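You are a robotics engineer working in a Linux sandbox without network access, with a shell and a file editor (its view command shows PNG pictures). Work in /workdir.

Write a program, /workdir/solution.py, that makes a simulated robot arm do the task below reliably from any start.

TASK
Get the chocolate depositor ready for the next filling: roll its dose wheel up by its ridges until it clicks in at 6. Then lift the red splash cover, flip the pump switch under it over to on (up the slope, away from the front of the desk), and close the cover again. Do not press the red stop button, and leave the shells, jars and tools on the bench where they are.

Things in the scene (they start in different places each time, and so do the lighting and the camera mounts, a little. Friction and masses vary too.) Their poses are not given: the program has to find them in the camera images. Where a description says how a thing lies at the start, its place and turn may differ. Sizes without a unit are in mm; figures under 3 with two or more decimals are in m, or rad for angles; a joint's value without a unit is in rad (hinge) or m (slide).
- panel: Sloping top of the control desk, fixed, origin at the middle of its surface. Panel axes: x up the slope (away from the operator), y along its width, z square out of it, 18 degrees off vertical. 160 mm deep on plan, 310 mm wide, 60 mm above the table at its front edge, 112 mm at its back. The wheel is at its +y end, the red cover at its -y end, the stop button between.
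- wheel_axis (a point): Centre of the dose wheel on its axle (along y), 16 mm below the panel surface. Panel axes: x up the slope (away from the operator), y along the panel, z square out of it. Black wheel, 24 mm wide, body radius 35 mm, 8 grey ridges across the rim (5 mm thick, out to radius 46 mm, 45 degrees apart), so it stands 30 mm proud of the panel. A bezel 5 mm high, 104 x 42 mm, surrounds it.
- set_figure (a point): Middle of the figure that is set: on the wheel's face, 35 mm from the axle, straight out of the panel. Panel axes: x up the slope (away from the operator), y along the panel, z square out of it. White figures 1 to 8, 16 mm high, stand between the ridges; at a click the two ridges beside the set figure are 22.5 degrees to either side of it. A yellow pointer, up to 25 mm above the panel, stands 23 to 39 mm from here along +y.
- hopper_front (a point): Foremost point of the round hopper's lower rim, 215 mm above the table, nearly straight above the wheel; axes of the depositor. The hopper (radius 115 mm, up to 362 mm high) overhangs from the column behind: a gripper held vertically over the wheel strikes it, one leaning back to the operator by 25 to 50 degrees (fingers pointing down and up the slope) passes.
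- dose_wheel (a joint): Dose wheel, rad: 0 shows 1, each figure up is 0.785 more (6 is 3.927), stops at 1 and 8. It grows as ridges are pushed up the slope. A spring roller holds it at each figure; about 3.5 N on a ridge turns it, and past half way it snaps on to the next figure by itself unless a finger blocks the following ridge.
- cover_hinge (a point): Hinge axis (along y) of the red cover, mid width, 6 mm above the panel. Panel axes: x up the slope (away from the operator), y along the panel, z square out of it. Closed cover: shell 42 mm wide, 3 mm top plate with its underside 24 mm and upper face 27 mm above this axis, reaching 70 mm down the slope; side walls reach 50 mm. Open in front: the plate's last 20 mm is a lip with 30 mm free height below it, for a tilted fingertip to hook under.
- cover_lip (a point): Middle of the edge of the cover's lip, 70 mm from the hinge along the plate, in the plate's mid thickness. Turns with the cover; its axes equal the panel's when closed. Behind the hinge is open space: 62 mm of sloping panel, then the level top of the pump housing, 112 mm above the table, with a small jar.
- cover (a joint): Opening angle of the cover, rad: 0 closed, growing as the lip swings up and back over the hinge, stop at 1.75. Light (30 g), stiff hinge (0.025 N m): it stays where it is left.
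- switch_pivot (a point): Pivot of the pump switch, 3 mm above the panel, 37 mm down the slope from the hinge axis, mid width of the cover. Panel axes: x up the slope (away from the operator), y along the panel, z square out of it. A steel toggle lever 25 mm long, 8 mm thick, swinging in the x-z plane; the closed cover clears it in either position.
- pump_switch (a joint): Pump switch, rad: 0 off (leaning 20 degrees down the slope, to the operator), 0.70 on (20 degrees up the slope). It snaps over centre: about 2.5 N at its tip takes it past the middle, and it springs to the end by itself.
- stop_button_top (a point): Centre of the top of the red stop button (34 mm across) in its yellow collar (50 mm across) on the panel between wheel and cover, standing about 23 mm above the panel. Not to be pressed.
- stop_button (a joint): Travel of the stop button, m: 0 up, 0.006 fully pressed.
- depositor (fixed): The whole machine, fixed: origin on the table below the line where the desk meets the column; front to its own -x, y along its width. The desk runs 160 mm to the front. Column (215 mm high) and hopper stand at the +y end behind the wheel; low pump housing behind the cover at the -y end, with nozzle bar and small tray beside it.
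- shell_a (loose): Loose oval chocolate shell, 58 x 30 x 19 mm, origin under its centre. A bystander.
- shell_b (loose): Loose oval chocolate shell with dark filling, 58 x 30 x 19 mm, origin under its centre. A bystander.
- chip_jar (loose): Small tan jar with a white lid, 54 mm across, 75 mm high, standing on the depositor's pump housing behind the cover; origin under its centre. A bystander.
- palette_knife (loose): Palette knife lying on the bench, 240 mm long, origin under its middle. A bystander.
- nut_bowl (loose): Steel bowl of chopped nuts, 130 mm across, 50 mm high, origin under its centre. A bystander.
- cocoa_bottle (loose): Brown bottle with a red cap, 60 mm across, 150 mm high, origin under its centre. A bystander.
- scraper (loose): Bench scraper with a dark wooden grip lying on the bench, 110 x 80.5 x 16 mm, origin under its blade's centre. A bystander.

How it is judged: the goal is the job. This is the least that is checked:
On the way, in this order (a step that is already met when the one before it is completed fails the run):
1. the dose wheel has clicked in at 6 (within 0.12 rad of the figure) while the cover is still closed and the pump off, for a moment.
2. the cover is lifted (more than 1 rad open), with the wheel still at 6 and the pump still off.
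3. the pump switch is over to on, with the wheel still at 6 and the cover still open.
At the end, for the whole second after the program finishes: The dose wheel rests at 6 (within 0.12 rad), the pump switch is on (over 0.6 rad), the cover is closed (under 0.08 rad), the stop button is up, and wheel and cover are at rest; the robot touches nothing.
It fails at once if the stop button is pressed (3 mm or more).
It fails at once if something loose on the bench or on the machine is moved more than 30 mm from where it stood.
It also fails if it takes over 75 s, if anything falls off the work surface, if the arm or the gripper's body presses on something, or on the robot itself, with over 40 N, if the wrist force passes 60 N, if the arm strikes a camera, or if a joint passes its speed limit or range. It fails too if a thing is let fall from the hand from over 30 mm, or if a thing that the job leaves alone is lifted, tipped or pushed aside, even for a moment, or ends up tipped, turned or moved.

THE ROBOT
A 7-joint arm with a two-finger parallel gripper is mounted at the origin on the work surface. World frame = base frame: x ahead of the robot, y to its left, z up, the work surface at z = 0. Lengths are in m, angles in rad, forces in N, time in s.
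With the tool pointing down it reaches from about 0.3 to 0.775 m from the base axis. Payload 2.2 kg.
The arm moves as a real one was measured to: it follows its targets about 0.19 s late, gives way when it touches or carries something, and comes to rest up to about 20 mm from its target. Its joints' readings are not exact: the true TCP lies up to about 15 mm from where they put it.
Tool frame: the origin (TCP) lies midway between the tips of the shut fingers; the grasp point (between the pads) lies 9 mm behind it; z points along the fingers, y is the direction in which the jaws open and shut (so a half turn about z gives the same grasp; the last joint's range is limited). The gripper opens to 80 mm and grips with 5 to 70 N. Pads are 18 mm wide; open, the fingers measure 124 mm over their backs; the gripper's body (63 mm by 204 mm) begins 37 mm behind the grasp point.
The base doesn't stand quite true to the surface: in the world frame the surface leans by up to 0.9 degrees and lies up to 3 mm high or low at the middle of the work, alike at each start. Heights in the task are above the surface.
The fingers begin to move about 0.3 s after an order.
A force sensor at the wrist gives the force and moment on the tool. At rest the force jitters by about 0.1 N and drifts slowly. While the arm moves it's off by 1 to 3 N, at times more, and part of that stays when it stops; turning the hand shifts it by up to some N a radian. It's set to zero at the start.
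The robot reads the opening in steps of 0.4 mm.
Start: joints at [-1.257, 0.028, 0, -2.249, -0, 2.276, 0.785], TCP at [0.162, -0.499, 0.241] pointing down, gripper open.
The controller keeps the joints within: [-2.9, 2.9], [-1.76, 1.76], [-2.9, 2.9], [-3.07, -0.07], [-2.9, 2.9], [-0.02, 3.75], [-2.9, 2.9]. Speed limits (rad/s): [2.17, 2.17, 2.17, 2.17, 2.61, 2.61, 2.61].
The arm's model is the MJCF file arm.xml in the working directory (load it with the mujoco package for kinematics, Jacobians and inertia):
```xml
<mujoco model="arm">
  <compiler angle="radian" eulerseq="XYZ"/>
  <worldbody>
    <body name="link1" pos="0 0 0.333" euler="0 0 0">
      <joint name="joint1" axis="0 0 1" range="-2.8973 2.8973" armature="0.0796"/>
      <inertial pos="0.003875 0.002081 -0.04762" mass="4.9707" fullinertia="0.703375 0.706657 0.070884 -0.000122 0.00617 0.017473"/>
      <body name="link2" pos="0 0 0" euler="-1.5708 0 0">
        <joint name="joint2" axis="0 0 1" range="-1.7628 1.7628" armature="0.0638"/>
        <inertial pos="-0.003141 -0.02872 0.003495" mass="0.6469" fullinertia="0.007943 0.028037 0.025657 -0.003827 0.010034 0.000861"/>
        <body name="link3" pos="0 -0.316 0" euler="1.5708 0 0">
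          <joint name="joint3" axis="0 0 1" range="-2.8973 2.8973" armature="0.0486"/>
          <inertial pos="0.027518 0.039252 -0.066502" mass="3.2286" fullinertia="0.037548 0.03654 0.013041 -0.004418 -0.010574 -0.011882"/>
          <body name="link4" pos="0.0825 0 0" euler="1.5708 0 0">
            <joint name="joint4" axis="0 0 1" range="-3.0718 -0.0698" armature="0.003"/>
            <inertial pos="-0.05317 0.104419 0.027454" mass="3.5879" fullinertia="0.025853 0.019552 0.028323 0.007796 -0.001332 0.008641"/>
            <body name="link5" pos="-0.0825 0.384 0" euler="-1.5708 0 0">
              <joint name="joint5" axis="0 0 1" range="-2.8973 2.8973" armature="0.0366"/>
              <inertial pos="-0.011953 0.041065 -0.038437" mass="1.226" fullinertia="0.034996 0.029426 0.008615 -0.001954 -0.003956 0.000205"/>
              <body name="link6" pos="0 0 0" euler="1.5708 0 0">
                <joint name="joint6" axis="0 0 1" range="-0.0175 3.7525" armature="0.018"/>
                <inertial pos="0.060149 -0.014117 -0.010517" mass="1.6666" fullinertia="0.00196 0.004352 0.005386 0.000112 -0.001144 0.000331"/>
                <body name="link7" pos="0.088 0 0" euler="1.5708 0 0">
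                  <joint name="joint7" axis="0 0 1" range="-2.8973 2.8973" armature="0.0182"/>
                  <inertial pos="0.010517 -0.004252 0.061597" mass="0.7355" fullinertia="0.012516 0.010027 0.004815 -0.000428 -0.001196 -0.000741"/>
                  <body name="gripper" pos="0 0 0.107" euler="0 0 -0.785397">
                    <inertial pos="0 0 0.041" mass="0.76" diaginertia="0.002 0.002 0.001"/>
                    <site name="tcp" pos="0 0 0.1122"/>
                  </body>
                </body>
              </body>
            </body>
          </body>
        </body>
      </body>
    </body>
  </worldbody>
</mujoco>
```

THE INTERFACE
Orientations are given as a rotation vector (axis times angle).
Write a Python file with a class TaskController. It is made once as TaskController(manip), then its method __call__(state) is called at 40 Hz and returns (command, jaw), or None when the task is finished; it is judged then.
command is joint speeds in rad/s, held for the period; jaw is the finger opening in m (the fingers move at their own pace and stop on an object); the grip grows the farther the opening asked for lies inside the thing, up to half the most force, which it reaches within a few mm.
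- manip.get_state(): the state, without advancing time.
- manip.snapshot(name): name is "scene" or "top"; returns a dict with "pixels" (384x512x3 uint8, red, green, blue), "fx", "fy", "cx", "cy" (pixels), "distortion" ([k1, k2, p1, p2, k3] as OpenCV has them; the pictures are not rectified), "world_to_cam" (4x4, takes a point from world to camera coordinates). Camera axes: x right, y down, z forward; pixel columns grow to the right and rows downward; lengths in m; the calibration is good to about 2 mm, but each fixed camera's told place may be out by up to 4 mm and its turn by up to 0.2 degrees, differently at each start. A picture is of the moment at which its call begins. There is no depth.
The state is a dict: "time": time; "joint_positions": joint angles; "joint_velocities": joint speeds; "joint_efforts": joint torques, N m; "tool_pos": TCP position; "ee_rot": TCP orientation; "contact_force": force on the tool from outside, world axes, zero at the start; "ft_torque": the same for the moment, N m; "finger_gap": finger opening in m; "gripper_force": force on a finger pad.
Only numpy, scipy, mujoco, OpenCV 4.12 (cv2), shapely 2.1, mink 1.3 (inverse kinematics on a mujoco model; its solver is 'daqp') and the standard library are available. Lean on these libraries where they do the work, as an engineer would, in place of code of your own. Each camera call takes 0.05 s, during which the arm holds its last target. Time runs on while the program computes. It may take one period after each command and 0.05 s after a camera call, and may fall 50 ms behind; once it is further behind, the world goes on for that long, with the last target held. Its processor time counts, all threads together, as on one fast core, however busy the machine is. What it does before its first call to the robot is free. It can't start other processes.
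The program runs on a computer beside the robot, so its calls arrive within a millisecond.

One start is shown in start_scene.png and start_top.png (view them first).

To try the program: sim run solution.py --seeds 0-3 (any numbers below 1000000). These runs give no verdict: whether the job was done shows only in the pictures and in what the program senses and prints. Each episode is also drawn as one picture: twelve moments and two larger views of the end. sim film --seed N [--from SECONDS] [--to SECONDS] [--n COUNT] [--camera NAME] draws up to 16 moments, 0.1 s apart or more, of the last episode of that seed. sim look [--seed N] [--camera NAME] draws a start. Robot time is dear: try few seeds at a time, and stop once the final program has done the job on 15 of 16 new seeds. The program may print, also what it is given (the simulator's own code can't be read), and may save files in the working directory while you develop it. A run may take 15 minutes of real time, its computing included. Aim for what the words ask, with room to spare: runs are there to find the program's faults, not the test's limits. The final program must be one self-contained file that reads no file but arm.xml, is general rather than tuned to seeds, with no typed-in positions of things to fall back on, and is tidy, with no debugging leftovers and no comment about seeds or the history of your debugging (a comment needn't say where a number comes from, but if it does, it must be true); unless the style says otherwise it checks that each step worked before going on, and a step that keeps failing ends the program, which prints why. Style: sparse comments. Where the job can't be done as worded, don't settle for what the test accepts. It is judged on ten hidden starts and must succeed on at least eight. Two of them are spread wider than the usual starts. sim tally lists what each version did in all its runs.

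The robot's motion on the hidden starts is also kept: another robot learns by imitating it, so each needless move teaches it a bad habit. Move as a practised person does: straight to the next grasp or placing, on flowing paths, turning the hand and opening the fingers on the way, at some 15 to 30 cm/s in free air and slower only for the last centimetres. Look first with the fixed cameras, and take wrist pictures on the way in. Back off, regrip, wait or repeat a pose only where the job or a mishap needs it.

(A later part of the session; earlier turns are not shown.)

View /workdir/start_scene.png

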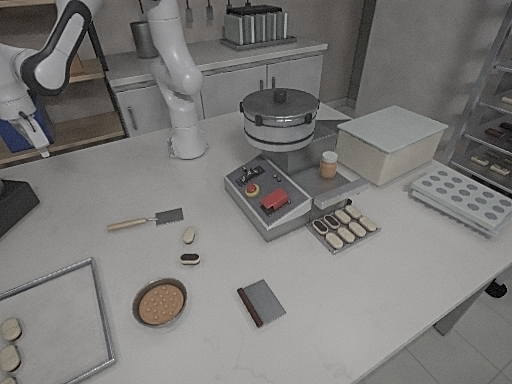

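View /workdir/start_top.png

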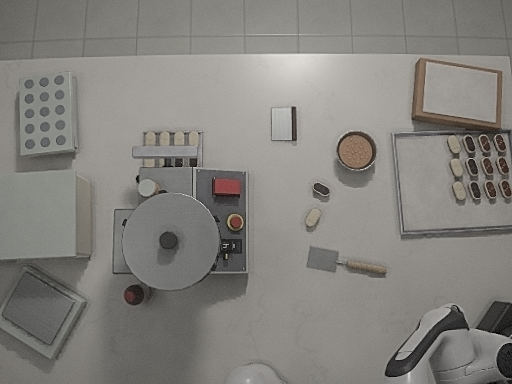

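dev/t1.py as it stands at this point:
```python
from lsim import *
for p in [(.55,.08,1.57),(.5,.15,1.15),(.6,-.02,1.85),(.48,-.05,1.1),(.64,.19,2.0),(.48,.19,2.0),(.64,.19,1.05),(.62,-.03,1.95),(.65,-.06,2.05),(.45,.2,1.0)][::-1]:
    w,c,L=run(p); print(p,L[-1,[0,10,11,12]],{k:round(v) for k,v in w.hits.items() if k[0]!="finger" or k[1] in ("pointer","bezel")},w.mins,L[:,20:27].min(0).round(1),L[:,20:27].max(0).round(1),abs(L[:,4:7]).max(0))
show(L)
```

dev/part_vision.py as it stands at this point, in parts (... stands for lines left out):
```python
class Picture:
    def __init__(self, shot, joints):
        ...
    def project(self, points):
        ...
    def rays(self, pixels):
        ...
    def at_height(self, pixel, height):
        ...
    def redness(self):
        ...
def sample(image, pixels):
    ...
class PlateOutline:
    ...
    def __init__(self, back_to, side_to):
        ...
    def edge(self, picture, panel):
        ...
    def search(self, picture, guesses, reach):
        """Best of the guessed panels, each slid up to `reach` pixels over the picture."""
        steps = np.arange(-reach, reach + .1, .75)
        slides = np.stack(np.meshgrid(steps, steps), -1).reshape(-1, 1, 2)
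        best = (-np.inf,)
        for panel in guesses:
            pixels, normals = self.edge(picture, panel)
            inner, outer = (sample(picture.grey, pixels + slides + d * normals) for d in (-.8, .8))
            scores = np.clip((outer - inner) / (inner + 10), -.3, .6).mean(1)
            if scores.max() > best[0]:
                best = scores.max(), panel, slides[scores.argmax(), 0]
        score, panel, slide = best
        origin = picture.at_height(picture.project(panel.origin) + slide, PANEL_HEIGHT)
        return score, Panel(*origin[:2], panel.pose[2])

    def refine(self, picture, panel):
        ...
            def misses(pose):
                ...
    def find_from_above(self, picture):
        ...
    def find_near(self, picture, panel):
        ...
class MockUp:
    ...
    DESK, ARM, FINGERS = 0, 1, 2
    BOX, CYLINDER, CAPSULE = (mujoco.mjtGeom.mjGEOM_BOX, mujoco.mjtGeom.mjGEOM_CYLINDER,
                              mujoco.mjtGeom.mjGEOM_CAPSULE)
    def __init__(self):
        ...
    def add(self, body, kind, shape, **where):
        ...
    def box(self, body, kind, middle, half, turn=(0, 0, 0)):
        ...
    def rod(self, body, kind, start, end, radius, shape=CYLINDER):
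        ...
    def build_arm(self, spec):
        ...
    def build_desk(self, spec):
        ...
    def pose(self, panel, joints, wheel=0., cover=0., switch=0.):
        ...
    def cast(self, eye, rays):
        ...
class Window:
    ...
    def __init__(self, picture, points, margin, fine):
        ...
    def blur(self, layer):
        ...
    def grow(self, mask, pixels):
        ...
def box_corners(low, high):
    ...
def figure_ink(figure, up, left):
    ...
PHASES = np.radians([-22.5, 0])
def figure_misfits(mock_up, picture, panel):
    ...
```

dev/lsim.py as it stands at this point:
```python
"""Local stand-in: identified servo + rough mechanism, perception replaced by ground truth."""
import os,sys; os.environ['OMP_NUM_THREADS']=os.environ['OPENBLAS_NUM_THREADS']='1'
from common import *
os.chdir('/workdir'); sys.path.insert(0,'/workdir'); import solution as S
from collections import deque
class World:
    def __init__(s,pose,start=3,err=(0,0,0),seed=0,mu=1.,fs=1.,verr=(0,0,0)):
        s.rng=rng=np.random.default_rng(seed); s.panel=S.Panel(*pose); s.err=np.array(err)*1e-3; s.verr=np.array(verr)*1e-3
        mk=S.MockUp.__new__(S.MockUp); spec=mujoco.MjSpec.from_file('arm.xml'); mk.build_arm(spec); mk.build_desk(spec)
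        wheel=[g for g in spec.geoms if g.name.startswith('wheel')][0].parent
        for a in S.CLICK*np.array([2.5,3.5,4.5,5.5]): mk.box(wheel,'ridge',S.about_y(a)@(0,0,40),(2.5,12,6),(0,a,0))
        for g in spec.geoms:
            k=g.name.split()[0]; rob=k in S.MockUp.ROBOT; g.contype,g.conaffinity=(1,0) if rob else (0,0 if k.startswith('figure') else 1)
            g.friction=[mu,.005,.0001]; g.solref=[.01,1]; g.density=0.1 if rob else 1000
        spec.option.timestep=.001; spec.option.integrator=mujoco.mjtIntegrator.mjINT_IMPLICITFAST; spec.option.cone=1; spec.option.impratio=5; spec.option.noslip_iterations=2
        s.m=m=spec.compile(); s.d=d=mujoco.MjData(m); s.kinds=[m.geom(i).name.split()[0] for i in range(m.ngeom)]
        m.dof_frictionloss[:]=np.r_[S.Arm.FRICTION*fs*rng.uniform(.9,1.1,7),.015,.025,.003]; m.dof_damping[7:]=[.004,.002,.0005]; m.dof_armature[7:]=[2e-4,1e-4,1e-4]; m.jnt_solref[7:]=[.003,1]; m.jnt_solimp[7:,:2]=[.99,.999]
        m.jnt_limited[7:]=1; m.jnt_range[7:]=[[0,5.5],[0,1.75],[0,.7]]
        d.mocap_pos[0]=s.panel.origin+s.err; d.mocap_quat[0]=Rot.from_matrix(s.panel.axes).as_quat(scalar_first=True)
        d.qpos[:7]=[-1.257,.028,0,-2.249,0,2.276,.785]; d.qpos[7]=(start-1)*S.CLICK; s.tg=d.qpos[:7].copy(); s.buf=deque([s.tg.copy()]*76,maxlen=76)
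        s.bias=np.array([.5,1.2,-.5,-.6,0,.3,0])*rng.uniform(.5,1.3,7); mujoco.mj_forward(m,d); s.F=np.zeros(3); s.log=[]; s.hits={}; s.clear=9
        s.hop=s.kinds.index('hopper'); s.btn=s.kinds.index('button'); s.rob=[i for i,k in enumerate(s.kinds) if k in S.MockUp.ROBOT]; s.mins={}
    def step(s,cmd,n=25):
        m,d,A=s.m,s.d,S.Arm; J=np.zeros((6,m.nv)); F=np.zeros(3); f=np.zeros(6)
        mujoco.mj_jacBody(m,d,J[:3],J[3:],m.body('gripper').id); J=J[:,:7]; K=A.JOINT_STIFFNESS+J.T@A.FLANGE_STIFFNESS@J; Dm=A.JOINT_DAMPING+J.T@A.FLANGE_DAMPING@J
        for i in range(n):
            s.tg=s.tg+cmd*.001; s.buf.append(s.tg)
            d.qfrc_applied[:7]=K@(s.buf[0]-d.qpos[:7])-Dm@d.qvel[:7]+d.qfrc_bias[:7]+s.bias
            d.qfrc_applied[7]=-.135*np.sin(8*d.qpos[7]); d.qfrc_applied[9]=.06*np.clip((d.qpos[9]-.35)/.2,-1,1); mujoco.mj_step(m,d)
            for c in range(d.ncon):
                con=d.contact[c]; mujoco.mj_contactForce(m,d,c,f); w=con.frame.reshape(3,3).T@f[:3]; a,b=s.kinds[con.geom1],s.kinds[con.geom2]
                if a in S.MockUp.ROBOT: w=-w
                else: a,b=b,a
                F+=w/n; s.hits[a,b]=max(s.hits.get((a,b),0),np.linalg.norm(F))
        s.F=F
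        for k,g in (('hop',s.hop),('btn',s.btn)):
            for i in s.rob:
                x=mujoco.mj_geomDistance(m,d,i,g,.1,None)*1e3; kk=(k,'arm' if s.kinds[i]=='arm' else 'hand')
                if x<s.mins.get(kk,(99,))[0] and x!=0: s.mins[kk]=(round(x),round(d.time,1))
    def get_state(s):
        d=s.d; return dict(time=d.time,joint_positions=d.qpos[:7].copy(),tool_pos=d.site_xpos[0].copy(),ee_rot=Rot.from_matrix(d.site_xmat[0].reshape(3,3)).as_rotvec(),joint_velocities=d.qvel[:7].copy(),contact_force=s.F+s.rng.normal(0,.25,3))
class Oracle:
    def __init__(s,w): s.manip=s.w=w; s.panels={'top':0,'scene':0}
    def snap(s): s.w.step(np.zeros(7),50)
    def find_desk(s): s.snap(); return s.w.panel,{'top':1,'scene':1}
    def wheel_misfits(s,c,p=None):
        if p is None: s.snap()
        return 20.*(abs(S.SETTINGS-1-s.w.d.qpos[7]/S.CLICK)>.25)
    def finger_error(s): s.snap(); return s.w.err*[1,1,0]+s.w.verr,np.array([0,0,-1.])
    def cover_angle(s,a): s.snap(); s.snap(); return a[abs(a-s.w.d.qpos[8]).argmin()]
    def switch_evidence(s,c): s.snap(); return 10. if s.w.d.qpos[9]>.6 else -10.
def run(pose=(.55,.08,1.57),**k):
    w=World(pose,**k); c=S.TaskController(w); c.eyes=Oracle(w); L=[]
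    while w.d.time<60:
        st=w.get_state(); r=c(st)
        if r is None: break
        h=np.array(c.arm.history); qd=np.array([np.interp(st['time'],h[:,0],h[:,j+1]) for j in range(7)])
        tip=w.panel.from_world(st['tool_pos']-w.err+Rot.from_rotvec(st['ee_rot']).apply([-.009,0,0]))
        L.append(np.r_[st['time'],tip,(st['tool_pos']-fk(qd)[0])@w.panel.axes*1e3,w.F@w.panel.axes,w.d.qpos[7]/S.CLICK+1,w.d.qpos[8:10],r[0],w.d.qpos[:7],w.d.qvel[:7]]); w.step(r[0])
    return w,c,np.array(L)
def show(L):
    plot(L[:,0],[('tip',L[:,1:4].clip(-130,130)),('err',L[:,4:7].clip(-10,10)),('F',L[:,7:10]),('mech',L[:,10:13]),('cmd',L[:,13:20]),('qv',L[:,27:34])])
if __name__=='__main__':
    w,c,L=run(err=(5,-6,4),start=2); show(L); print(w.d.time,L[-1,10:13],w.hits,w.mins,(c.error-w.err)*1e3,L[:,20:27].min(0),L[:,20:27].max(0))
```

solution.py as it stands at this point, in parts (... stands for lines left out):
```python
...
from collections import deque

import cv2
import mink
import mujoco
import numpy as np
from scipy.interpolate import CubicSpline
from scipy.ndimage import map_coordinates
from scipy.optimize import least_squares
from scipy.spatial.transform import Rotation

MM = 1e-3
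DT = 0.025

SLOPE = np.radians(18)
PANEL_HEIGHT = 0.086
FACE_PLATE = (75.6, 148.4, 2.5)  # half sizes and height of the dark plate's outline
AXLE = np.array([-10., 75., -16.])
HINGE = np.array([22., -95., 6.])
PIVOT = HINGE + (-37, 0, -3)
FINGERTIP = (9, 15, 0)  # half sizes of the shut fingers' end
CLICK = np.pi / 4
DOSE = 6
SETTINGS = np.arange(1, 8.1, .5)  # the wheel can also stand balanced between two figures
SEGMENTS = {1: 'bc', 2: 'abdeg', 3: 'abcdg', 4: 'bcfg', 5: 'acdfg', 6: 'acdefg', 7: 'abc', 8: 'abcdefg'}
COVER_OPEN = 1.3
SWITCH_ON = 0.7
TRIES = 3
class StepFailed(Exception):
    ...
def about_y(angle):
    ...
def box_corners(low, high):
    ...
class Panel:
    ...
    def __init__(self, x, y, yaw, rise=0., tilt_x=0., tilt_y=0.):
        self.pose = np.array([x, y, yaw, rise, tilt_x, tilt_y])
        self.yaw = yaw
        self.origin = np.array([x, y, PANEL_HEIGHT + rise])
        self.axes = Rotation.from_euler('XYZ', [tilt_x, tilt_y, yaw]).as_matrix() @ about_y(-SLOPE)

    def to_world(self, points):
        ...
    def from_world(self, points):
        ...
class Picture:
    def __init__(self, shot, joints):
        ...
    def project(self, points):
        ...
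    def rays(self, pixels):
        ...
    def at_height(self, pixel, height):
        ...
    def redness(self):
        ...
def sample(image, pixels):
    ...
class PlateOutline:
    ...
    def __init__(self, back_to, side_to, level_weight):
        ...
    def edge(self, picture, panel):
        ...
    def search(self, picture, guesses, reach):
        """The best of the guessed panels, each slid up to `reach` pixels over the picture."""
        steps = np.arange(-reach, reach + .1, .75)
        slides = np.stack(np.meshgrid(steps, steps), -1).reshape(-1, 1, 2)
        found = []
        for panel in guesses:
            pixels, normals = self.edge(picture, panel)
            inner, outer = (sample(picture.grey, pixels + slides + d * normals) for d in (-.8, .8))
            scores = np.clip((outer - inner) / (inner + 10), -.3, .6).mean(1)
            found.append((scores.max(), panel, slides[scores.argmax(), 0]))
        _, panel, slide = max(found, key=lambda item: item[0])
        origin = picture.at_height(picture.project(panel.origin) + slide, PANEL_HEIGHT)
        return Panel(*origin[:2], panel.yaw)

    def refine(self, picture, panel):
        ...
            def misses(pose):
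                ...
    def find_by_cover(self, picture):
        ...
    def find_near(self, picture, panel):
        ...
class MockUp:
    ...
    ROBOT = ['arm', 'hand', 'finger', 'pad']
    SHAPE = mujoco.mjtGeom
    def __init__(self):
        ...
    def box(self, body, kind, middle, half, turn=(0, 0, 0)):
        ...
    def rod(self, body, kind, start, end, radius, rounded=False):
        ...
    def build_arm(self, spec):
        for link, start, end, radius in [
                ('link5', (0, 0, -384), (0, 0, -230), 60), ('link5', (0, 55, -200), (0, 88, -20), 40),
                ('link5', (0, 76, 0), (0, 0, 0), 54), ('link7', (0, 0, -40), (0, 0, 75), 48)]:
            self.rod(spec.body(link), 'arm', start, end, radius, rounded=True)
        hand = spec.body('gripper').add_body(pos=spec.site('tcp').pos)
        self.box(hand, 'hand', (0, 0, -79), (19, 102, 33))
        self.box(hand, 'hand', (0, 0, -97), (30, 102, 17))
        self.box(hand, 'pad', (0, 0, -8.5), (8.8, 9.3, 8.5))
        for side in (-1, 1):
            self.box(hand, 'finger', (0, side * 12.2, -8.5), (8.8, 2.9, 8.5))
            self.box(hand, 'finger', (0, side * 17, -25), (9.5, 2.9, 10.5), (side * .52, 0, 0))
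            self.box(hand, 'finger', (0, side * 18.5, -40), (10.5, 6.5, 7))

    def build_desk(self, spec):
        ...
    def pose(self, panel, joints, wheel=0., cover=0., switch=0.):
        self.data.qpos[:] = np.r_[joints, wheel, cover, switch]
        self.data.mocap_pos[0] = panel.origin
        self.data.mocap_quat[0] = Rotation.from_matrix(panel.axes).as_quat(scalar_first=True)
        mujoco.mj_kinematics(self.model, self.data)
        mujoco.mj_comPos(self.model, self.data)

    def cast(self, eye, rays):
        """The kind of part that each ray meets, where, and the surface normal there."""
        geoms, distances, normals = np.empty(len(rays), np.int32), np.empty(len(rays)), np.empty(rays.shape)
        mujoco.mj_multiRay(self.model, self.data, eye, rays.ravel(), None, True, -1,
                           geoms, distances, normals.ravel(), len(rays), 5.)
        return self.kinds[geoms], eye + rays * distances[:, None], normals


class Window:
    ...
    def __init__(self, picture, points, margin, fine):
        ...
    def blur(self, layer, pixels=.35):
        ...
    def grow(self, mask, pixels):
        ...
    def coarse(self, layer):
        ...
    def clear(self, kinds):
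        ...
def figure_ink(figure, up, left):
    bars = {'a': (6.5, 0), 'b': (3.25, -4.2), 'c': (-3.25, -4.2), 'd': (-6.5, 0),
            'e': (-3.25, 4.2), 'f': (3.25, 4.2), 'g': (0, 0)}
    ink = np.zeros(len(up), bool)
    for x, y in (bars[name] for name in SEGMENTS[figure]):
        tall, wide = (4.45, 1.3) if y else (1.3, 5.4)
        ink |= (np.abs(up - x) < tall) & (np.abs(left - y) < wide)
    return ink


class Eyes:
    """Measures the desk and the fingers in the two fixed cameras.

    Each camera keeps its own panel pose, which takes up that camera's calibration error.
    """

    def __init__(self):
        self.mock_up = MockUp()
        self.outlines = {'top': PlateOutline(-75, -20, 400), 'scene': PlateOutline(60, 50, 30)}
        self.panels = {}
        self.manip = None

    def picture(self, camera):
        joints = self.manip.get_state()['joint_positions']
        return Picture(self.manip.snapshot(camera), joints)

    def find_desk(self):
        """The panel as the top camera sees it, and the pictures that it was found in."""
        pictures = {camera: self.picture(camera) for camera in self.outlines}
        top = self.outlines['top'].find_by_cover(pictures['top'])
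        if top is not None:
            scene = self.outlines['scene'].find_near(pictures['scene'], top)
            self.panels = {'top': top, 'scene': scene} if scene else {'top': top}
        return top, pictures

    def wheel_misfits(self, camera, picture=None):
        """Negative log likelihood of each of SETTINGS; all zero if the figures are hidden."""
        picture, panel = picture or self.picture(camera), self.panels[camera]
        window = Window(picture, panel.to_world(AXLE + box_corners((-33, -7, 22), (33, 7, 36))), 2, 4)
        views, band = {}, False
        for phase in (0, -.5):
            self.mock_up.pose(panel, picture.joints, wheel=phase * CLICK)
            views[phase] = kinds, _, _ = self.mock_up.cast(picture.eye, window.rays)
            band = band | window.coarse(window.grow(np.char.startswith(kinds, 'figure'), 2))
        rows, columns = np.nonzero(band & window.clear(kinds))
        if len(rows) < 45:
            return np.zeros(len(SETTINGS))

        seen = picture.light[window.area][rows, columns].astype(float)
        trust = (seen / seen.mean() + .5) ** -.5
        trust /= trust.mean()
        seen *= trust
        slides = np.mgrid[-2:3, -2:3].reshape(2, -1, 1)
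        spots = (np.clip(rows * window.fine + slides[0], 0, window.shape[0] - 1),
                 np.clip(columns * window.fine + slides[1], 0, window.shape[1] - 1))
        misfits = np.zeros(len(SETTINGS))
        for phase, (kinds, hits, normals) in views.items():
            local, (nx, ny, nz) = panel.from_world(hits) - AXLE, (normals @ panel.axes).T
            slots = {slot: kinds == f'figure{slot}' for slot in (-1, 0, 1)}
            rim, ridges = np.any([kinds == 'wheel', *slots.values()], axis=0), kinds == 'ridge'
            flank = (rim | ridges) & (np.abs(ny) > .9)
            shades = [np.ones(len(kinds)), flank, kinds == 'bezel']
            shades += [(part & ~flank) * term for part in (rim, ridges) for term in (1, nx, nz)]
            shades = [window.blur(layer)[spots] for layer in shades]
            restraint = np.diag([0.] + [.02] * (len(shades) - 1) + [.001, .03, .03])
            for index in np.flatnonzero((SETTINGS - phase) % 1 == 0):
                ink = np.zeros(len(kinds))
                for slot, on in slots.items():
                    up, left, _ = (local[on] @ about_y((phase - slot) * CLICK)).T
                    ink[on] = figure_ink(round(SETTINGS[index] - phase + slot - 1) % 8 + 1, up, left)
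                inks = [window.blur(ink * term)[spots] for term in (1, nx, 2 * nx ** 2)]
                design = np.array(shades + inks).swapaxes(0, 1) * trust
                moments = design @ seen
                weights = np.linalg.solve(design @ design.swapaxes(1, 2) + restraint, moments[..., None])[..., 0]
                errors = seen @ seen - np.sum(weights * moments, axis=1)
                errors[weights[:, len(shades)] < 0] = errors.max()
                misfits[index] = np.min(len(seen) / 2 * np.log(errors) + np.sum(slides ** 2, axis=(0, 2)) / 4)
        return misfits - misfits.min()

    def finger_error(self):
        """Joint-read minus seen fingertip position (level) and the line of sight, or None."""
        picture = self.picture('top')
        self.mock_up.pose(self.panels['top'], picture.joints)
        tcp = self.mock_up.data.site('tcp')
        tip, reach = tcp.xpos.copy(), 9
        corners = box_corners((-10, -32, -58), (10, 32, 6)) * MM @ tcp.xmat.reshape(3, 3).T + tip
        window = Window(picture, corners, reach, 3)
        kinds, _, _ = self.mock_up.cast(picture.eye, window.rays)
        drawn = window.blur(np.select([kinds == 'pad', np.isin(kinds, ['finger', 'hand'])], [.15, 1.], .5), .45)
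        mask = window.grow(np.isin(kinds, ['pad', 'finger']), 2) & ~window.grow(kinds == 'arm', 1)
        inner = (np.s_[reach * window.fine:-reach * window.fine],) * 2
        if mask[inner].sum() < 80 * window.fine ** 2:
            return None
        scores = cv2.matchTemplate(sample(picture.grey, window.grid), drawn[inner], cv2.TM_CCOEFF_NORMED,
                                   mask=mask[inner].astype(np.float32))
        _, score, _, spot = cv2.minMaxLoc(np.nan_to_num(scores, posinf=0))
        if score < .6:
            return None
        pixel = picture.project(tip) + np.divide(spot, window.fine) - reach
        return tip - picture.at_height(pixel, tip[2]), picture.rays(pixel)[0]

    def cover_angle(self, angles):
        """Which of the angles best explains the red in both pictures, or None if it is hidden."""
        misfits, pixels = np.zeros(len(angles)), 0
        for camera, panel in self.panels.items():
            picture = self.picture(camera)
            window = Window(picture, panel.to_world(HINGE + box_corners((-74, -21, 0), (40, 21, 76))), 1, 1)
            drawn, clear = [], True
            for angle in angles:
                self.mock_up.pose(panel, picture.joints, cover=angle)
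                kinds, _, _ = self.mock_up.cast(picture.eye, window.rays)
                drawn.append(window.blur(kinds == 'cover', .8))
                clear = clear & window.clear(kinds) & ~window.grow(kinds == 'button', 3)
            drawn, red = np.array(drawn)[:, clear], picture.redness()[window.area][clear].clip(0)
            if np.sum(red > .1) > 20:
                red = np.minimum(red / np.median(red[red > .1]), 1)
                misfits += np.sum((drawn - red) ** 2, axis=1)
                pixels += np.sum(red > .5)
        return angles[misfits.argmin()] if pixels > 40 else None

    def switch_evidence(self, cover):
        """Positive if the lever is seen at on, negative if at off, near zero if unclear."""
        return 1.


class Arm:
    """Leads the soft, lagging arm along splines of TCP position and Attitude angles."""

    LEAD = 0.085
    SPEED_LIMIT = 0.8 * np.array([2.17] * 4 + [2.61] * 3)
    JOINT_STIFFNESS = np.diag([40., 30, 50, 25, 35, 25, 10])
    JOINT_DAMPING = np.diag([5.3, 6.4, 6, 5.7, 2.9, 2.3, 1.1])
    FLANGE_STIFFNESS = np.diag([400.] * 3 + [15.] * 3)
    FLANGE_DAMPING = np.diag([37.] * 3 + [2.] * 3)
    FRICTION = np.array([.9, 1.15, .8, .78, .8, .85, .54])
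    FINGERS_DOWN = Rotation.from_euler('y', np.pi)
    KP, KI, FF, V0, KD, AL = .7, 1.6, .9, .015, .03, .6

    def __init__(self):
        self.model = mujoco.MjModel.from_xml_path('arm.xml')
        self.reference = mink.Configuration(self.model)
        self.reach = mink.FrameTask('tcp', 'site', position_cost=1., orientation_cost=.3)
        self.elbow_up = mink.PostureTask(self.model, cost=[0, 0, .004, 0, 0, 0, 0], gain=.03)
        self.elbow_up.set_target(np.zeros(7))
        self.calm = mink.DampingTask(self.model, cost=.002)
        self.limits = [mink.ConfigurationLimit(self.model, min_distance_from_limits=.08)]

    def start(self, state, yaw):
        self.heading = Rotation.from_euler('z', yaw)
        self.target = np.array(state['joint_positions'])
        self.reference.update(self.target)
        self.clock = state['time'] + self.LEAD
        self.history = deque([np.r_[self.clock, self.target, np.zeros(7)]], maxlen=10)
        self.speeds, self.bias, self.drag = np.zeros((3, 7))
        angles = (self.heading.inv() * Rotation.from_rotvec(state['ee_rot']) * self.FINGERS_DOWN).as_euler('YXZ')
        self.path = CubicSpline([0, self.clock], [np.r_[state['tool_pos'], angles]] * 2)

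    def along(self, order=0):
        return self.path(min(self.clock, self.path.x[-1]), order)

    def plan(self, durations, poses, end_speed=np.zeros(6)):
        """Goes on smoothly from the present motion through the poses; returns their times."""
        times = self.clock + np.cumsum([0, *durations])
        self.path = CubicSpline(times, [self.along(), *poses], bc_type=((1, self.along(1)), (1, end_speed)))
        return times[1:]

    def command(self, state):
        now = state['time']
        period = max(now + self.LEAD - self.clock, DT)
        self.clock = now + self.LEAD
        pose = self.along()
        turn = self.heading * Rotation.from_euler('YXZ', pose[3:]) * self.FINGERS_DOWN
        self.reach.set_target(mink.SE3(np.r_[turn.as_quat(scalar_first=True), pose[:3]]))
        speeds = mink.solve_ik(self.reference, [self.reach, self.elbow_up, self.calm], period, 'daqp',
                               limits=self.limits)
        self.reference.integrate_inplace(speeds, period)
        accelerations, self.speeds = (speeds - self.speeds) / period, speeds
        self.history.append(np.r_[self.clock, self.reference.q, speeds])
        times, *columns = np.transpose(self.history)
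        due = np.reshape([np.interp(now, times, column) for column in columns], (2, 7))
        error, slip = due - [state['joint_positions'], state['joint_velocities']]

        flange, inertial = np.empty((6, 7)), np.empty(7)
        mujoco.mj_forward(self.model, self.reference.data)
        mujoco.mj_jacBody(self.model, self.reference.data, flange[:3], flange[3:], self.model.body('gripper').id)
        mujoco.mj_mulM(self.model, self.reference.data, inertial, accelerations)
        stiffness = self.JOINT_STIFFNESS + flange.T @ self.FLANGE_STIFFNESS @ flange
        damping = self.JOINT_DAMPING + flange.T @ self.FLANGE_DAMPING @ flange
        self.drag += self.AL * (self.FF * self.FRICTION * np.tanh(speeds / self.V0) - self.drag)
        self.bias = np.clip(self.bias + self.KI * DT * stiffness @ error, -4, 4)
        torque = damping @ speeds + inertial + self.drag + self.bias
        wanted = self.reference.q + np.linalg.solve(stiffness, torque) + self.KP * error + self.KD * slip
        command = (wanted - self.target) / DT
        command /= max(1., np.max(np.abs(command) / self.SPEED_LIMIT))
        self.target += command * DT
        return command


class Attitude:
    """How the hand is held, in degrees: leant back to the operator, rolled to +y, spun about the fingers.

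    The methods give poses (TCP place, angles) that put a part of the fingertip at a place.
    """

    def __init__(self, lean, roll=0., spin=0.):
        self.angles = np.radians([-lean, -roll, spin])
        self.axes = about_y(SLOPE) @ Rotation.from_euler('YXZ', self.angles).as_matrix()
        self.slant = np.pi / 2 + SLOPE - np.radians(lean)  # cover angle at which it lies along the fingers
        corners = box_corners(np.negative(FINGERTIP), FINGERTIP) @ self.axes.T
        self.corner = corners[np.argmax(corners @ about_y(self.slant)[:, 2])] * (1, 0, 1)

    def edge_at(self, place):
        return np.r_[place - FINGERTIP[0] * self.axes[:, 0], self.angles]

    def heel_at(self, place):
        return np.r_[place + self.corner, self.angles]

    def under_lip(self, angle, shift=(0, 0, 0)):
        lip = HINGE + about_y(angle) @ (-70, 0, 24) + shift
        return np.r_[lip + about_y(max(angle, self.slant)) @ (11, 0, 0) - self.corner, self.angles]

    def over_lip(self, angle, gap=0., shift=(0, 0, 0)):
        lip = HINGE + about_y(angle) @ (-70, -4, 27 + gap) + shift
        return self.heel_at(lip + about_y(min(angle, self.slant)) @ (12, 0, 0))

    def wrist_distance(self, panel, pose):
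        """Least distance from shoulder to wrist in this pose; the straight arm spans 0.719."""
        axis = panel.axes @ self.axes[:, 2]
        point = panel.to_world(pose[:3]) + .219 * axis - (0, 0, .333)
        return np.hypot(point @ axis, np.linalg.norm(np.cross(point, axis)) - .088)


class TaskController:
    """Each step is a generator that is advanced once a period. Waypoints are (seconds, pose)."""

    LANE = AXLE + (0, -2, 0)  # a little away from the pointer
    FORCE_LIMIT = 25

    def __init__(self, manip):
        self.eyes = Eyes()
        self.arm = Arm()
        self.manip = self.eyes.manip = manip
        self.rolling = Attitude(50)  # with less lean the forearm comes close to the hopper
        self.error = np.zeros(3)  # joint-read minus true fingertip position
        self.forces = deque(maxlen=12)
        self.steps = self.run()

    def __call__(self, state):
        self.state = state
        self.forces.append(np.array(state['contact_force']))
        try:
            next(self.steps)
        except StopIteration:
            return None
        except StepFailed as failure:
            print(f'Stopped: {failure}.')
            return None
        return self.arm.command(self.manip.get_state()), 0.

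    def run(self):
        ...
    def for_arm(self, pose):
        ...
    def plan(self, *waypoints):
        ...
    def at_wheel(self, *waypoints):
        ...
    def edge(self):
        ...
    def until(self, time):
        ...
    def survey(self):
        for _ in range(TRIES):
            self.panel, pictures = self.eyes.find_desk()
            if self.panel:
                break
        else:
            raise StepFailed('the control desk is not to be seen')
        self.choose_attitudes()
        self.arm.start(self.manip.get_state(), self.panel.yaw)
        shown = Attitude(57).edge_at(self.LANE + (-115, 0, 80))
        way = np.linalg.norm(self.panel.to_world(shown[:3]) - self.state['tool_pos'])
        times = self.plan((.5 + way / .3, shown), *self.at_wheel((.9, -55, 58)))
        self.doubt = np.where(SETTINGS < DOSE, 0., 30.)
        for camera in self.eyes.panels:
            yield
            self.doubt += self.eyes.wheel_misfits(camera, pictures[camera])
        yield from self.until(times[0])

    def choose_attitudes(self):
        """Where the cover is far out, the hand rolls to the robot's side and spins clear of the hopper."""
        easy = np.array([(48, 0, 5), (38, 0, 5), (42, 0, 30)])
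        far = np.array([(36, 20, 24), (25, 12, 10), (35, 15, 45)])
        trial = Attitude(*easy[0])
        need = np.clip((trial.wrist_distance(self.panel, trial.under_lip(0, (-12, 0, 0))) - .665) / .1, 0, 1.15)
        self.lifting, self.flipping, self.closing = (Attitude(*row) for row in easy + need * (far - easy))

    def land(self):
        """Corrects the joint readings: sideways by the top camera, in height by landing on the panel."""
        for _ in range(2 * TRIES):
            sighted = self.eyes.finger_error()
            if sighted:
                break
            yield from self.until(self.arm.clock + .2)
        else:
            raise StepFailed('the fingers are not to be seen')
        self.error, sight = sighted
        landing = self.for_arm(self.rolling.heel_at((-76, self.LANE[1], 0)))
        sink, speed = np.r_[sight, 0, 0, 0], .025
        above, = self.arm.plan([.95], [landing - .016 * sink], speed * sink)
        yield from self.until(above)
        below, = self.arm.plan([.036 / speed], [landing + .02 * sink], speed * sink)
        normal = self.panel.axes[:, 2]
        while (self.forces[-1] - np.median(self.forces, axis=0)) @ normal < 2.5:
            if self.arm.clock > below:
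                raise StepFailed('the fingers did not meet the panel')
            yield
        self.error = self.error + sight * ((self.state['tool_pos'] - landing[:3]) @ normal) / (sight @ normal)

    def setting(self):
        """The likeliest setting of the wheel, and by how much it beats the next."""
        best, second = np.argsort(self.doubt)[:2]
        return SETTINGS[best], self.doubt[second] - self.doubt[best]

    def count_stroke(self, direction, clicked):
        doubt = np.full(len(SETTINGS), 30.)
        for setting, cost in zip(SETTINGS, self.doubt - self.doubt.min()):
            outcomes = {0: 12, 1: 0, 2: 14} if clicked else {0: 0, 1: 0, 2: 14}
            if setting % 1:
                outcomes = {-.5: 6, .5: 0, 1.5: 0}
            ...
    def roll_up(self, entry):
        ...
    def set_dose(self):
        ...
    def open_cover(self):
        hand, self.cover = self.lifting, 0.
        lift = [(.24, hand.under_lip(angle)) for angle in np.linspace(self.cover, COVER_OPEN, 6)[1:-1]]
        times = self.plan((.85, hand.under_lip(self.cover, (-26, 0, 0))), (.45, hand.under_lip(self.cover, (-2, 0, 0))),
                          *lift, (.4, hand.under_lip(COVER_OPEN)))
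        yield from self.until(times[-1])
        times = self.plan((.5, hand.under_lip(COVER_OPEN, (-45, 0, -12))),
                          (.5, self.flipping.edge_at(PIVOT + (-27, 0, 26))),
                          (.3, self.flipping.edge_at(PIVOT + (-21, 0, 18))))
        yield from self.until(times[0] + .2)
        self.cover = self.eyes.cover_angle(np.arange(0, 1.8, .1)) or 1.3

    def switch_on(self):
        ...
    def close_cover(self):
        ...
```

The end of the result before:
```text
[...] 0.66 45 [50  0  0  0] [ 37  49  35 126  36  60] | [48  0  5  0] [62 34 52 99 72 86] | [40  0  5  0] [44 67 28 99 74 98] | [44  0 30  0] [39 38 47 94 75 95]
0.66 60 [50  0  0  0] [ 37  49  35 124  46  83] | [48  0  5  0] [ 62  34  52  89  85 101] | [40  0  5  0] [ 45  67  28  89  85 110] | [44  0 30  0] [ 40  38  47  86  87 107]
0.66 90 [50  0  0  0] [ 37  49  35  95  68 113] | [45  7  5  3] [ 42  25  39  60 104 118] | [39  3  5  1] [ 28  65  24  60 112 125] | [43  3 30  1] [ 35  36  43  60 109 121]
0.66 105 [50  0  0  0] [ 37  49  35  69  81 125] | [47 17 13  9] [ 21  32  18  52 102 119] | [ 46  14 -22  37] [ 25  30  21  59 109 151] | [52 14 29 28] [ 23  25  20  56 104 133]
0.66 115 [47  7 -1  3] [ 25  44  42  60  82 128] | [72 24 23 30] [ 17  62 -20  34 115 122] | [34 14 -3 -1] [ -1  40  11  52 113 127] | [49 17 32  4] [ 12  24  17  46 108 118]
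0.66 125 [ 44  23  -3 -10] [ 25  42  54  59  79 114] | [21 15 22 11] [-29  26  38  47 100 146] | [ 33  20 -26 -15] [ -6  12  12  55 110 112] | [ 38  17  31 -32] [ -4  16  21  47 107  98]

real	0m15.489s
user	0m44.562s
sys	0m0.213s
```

```bash
cd /workdir/dev; cat > bottle.py <<'E'
from lsim import *
C0,q=pickle.load(open('data/ds.pkl','rb')); o=[]
for s,c in enumerate(C0):
    pic=S.Picture(c[0][0],q); P=S.Panel(*c[0][1][:3]); n,l,st,ce=cv2.connectedComponentsWithStats((pic.redness()>.2).astype('uint8'))
    k=[i for i in range(1,n) if ce[i,1]>265 and ce[i,0]<230 and st[i,4]>30]
    if not k: continue
    b=pic.at_height(ce[k[0]],.15); r=(b-P.origin)@Rot.from_euler('z',P.yaw).as_matrix(); o.append([s,*b[:2]*1e3,*r[:2]*1e3,np.hypot(*P.pose[:2])*1e3,np.degrees(P.yaw-np.arctan2(P.pose[1],P.pose[0]))])
o=np.array(o); print(len(o),o.min(0),o.max(0)); print(o[np.argsort(np.hypot(np.maximum(o[:,3]+30,0),np.maximum(o[:,4]-175,0)))[:6]].round()); print(o[np.argsort(-(o[:,5]+o[:,6]*3))[:8]].round())
E
python bottle.py
```

```text
119 [  0.     178.4307 205.9438  -9.8387 107.4345 476.8965  48.952 ] [119.     325.7379 424.8164 400.0009 460.5998 638.2549 115.6371]
[[ 11. 255. 241. -10. 249. 509.  49.]
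 [ 65. 297. 288.  68. 264. 547.  57.]
 [ 57. 266. 261.  97. 230. 515.  70.]
 [ 40. 282. 273.  91. 267. 482.  54.]
 [ 34. 261. 276.  68. 307. 510.  55.]
 [ 77. 225. 310.  98. 280. 497.  59.]]
[[ 80. 266. 276. 381. 187. 596. 114.]
 [  3. 235. 313. 400. 288. 606. 104.]
 [ 49. 267. 238. 276. 239. 600. 106.]
 [ 27. 326. 294. 247. 225. 628.  96.]
 [ 20. 281. 266. 340. 251. 592. 103.]
 [ 56. 319. 330. 368. 201. 596. 101.]
 [ 46. 301. 294. 229. 266. 625.  91.]
 [ 78. 248. 266. 202. 375. 633.  85.]]
```

```bash
cd /workdir; python - <<'E'
s=open('solution.py').read()
s=s.replace('''        for link, start, end, radius in [
''','''        self.rod(spec.body('link1'), 'trunk', (0, 0, -250), (0, 0, 0), 80, rounded=True)
        for link, start, end, radius in [
''')
s=s.replace('''    def cast(self, eye''','''    def gap(self, kinds, other):
        """The least distance in mm between parts of the kinds and the other part."""
        other, = np.flatnonzero(self.kinds == other)
        return min(mujoco.mj_geomDistance(self.model, self.data, geom, other, .06, None)
                   for geom in np.flatnonzero(np.isin(self.kinds, kinds))) / MM

    def cast(self, eye''')
a=s.index("class Arm:")
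s=s[:a]+'''class Kinematics:
    """Joint angles for a pose: TCP position, YXZ angles of the hand about a heading, and joint 3."""

    FINGERS_DOWN = Rotation.from_euler('y', np.pi)

    def __init__(self):
        self.model = mujoco.MjModel.from_xml_path('arm.xml')
        self.model.jnt_range[3, 1] = -.65  # the elbow stays short of straight
        self.configuration = mink.Configuration(self.model)
        self.hand = mink.FrameTask('tcp', 'site', position_cost=1., orientation_cost=.2, lm_damping=.1)
        self.elbow = mink.PostureTask(self.model, cost=[0, 0, .05, 0, 0, 0, 0])
        self.limits = [mink.ConfigurationLimit(self.model, min_distance_from_limits=.05)]

    def step(self, heading, pose):
        """Moves the configuration towards the pose; returns the TCP's remaining distance from it."""
        turn = heading * Rotation.from_euler('YXZ', pose[3:6]) * self.FINGERS_DOWN
        self.hand.set_target(mink.SE3(np.r_[turn.as_quat(scalar_first=True), pose[:3]]))
        self.elbow.set_target(np.full(7, pose[6]))
        change = mink.solve_ik(self.configuration, [self.hand, self.elbow], 1., 'daqp', 1e-6, limits=self.limits)
        self.configuration.integrate_inplace(change, 1.)
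        return np.linalg.norm(self.configuration.data.site('tcp').xpos - pose[:3])

    def solve(self, heading, pose, joints):
        self.configuration.update(joints)
        for _ in range(12):
            miss = self.step(heading, pose)
            if miss < 1e-6:
                break
        return self.configuration.q, miss


'''+s[a:]
a=s.index("    FINGERS_DOWN = Rotation.from_euler('y', np.pi)\n    KP"); b=s.index("    def along")
s=s[:a]+'''    KP, KI, FF, V0, KD, AL = .7, 1.6, .9, .015, .03, .6

    def __init__(self):
        self.kinematics = Kinematics()
        self.model, self.reference = self.kinematics.model, self.kinematics.configuration

    def start(self, state, heading):
        self.heading = heading
        self.target = np.array(state['joint_positions'])
        self.reference.update(self.target)
        self.clock = state['time'] + self.LEAD
        self.speeds, self.bias, self.drag = np.zeros((3, 7))
        self.history = deque([np.r_[self.clock, self.target, self.speeds]], maxlen=10)
        turn = heading.inv() * Rotation.from_rotvec(state['ee_rot']) * Kinematics.FINGERS_DOWN
        pose = np.r_[state['tool_pos'], turn.as_euler('YXZ'), self.target[2]]
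        self.path = CubicSpline([0, self.clock], [pose, pose])

'''+s[b:]
s=s.replace("end_speed=np.zeros(6)","end_speed=np.zeros(7)").replace("np.r_[sight, 0, 0, 0]","np.r_[sight, np.zeros(4)]")
a=s.index("        pose = self.along()\n"); b=s.index("        accelerations, self.speeds")
s=s[:a]+'''        before = self.reference.q
        if self.kinematics.step(self.heading, self.along()) > .01:
            raise StepFailed('the arm cannot reach the desk')
        speeds = (self.reference.q - before) / period
'''+s[b:]
s=s.replace('''    def __init__(self, lean, roll=0., spin=0.):
        self.angles = np.radians([-lean, -roll, spin])
        self.axes = about_y(SLOPE) @ Rotation.from_euler('YXZ', self.angles).as_matrix()''','''    def __init__(self, lean, roll, spin, elbow):
        self.angles = np.radians([-lean, -roll, spin, elbow])
        self.axes = about_y(SLOPE) @ Rotation.from_euler('YXZ', self.angles[:3]).as_matrix()''')
a=s.index("    def wrist_distance"); b=s.index("class TaskController")
s=s[:a].rstrip()+"\n\n\n"+s[b:]
s=s.replace("        self.rolling = Attitude(50)  # with less lean the forearm comes close to the hopper\n","")
s=s.replace('''            next(self.steps)
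''','''            next(self.steps)
            return self.arm.command(self.manip.get_state()), 0.
''').replace("""            return None
        return self.arm.command(self.manip.get_state()), 0.
""","            return None\n")
s=s.replace("self.arm.start(self.manip.get_state(), self.panel.yaw)","self.arm.start(self.manip.get_state(), self.panel.heading)").replace("        self.yaw = yaw\n","        self.heading = Rotation.from_euler('z', yaw)\n").replace("panel.yaw)","panel.pose[2])")
s=s.replace("shown = Attitude(57).edge_at(self.LANE + (-115, 0, 80))","shown = self.rolling.edge_at(self.SHOWN)").replace("    FORCE_LIMIT = 25\n","    SHOWN = LANE + (-105, 0, 80)  # where the top camera sees the fingers on their way in\n    FORCE_LIMIT = 25\n")
a=s.index("    def choose_attitudes"); b=s.index("    def land")
s=s[:a]+'''    def choose_attitudes(self):
        self.rolling = self.clear_attitude((50, 0, 0, 0), (2, 3, 1.5, .3), lambda hand: [
            hand.edge_at(self.SHOWN), hand.edge_at(self.LANE + (9, 0, 50))])
        self.lifting = self.clear_attitude((48, 0, 5, 0), (1, 1, 1, .3), lambda hand: [
            hand.under_lip(0, (-20, 0, 0)), hand.under_lip(.3), hand.under_lip(COVER_OPEN)])
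        self.flipping = self.clear_attitude((42, 0, 5, 0), (1, 1, 2, .3), lambda hand: [
            hand.edge_at(PIVOT + (-27, 0, 20)), hand.edge_at(PIVOT + (5, 0, 18))])
        self.closing = self.clear_attitude((44, 0, 28, 0), (1, 1, 1, .3), lambda hand: [
            hand.over_lip(COVER_OPEN, 9), hand.over_lip(0)])

    def clear_attitude(self, usual, weights, key_poses):
        """The attitude nearest the usual one that keeps the key poses clear and well within reach."""
        mock_up, solved = self.eyes.mock_up, {}

        def shortfalls(angles):
            short = [.15 * np.multiply(weights, angles - usual)]
            for index, pose in enumerate(key_poses(Attitude(*angles))):
                guess = solved.get(index, np.array([-.3, .5, 0, -2, 1.1, 2.1, 1.3]))
                solved[index], miss = self.arm.kinematics.solve(self.panel.heading, self.for_arm(pose), guess)
                mock_up.pose(self.panel, solved[index])
                elbow, wrist = np.degrees(solved[index][3:5])
                short.append(np.maximum([
                    25 - mock_up.gap(['arm', 'hand'], 'hopper'), 22 - mock_up.gap(['hand'], 'button'),
                    25 - mock_up.gap(['arm', 'hand'], 'trunk'), elbow + 55, 2 * (-166 - elbow),
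                    abs(wrist) - 145, miss / MM], 0))
            return np.concatenate(short)

        def slopes(angles):
            return approx_fprime(angles, shortfalls, .5)

        usual = np.array(usual, float)
        if shortfalls(usual).max() < 1:
            return Attitude(*usual)
        return Attitude(*least_squares(shortfalls, usual, slopes, x_scale=10, ftol=.02, max_nfev=10).x)

'''+s[b:]
s=s.replace("import least_squares","import approx_fprime, least_squares").replace("hand.under_lip(self.cover, (-26, 0, 0))","hand.under_lip(self.cover, (-20, 0, 0))")
open('solution.py','w').write(s)
E
cd dev; sed -i "s/s.manip=s.w=w;/s.manip=s.w=w; s.mock_up=S.MockUp();/; s/g.contype,g.conaffinity=(1,0) if rob else (0,0 if k.startswith('figure') else 1)/g.contype,g.conaffinity=(1,0) if rob else (0,0 if k.startswith('figure') or k=='trunk' else 1)/; s/(('hop',s.hop),('btn',s.btn))/(('hop',s.hop),('btn',s.btn),('trunk',s.kinds.index('trunk')))/" lsim.py
cat > t1.py <<'E'
from lsim import *
import time,io,contextlib
from multiprocessing import Pool
def one(p):
    o=io.StringIO()
    with contextlib.redirect_stdout(o): w,c,L=run(p)
    t=time.time(); c.error*=0; c.choose_attitudes(); t=time.time()-t
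    return f"{p} {o.getvalue().strip()[:30]} {L[-1,[0,10,11,12]].round(2)} plan {t:.2f} {[np.degrees(a.angles).round().astype(int).tolist() for a in (c.rolling,c.lifting,c.flipping,c.closing)]}\n    { {k:round(v) for k,v in w.hits.items() if k[0] in ('arm','hand') or k[1] in ('pointer','bezel','button')} } { {k:v[0] for k,v in w.mins.items() if v[0]<30} } {abs(L[:,4:7]).max(0).round()} {abs(L[:,27:34]).max().round(2)}"
with Pool(4) as p: print('\n'.join(p.map(one,[(.55,.08,1.57),(.48,.17,1.1),(.6,-.02,1.85),(.48,-.05,1.1),(.64,.19,2.0),(.48,.19,2.0),(.64,.19,1.05),(.62,-.03,1.95),(.65,-.06,2.05),(.45,.2,1.0),(.45,-.08,2.1),(.65,.05,1.8)])))
E
python t1.py
```

```text
(0.55, 0.08, 1.57) Done: dose at 6, pump on, cove [19.05  6.01 -0.    0.7 ] plan 0.02 [[-50, 0, 0, 0], [-48, 0, 5, 0], [-42, 0, 5, 0], [-44, 0, 28, 0]]
    {} {('btn', 'hand'): 26} [6. 5. 4.] 1.03
(0.48, 0.17, 1.1) Done: dose at 6, pump on, cove [19.25  6.   -0.    0.7 ] plan 0.01 [[-50, 0, 0, 0], [-48, 0, 5, 0], [-42, 0, 5, 0], [-44, 0, 28, 0]]
    {} {('btn', 'hand'): 25} [6. 5. 3.] 1.31
(0.6, -0.02, 1.85) Done: dose at 6, pump on, cove [18.95  6.02  0.    0.7 ] plan 0.14 [[-50, 0, 0, 0], [-37, 1, 5, 1], [-42, 0, 5, 0], [-44, 0, 28, 0]]
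    {} {('btn', 'hand'): 26, ('hop', 'arm'): 20, ('hop', 'hand'): 24} [ 5. 10.  3.] 1.61
(0.48, -0.05, 1.1) Done: dose at 6, pump on, cove [18.62  6.01 -0.    0.7 ] plan 0.01 [[-50, 0, 0, 0], [-48, 0, 5, 0], [-42, 0, 5, 0], [-44, 0, 28, 0]]
    {} {('btn', 'hand'): 26} [5. 5. 4.] 1.36
(0.64, 0.19, 2.0) Stopped: the arm cannot reach  [13.87  6.01  1.31 -0.  ] plan 0.82 [[-50, 0, 0, 0], [-44, -13, 10, 4], [-39, -6, -1, 61], [-44, -8, 26, -14]]
    {} {('btn', 'hand'): 13, ('hop', 'arm'): 25, ('hop', 'hand'): 25} [ 5. 10.  4.] 1.6
(0.48, 0.19, 2.0) Done: dose at 6, pump on, cove [19.28  6.01 -0.    0.7 ] plan 0.02 [[-50, 0, 0, 0], [-48, 0, 5, 0], [-42, 0, 5, 0], [-44, 0, 28, 0]]
    {} {('btn', 'hand'): 26} [6. 5. 4.] 1.36
(0.64, 0.19, 1.05) Done: dose at 6, pump on, cove [19.53  6.01 -0.    0.7 ] plan 0.02 [[-50, 0, 0, 0], [-48, 0, 5, 0], [-42, 0, 5, 0], [-44, 0, 28, 0]]
    {} {('btn', 'hand'): 25} [6. 5. 3.] 1.25
(0.62, -0.03, 1.95) Done: dose at 6, pump on, cove [19.03  6.01  0.    0.7 ] plan 0.97 [[-50, 0, 0, 0], [-43, -12, 11, 13], [-46, -9, -11, 19], [-41, -5, 28, 0]]
    {} {('btn', 'hand'): 15, ('hop', 'arm'): 20, ('hop', 'hand'): 25} [ 5. 12.  5.] 1.93
(0.65, -0.06, 2.05) Stopped: the arm cannot reach  [10.    6.01  0.   -0.  ] plan 0.95 [[-46, -6, -1, -1], [-51, -22, 18, 51], [-27, -7, 36, -10], [-26, 3, 30, 28]]
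    {('finger', 'bezel'): 7} {('hop', 'arm'): 23} [ 8. 10.  7.] 1.57
(0.45, 0.2, 1.0) Stopped: the arm cannot reach  [ 2.  3. -0. -0.] plan 0.15 [[-46, 5, 3, -7], [-48, 0, 5, 0], [-42, 0, 5, 0], [-44, 0, 28, 0]]
    {} {} [3. 6. 4.] 1.36
(0.45, -0.08, 2.1) Done: dose at 6, pump on, cove [18.55  6.02  0.    0.7 ] plan 0.02 [[-50, 0, 0, 0], [-48, 0, 5, 0], [-42, 0, 5, 0], [-44, 0, 28, 0]]
    {} {('btn', 'hand'): 26} [5. 5. 5.] 1.87
(0.65, 0.05, 1.8) Done: dose at 6, pump on, cove [19.23  6.02  0.    0.7 ] plan 0.34 [[-50, 0, 0, 0], [-45, -9, 8, 4], [-40, -4, 4, 29], [-42, -4, 28, 1]]
    {} {('btn', 'hand'): 19, ('hop', 'arm'): 26, ('hop', 'hand'): 24} [6. 9. 6.] 1.62
```

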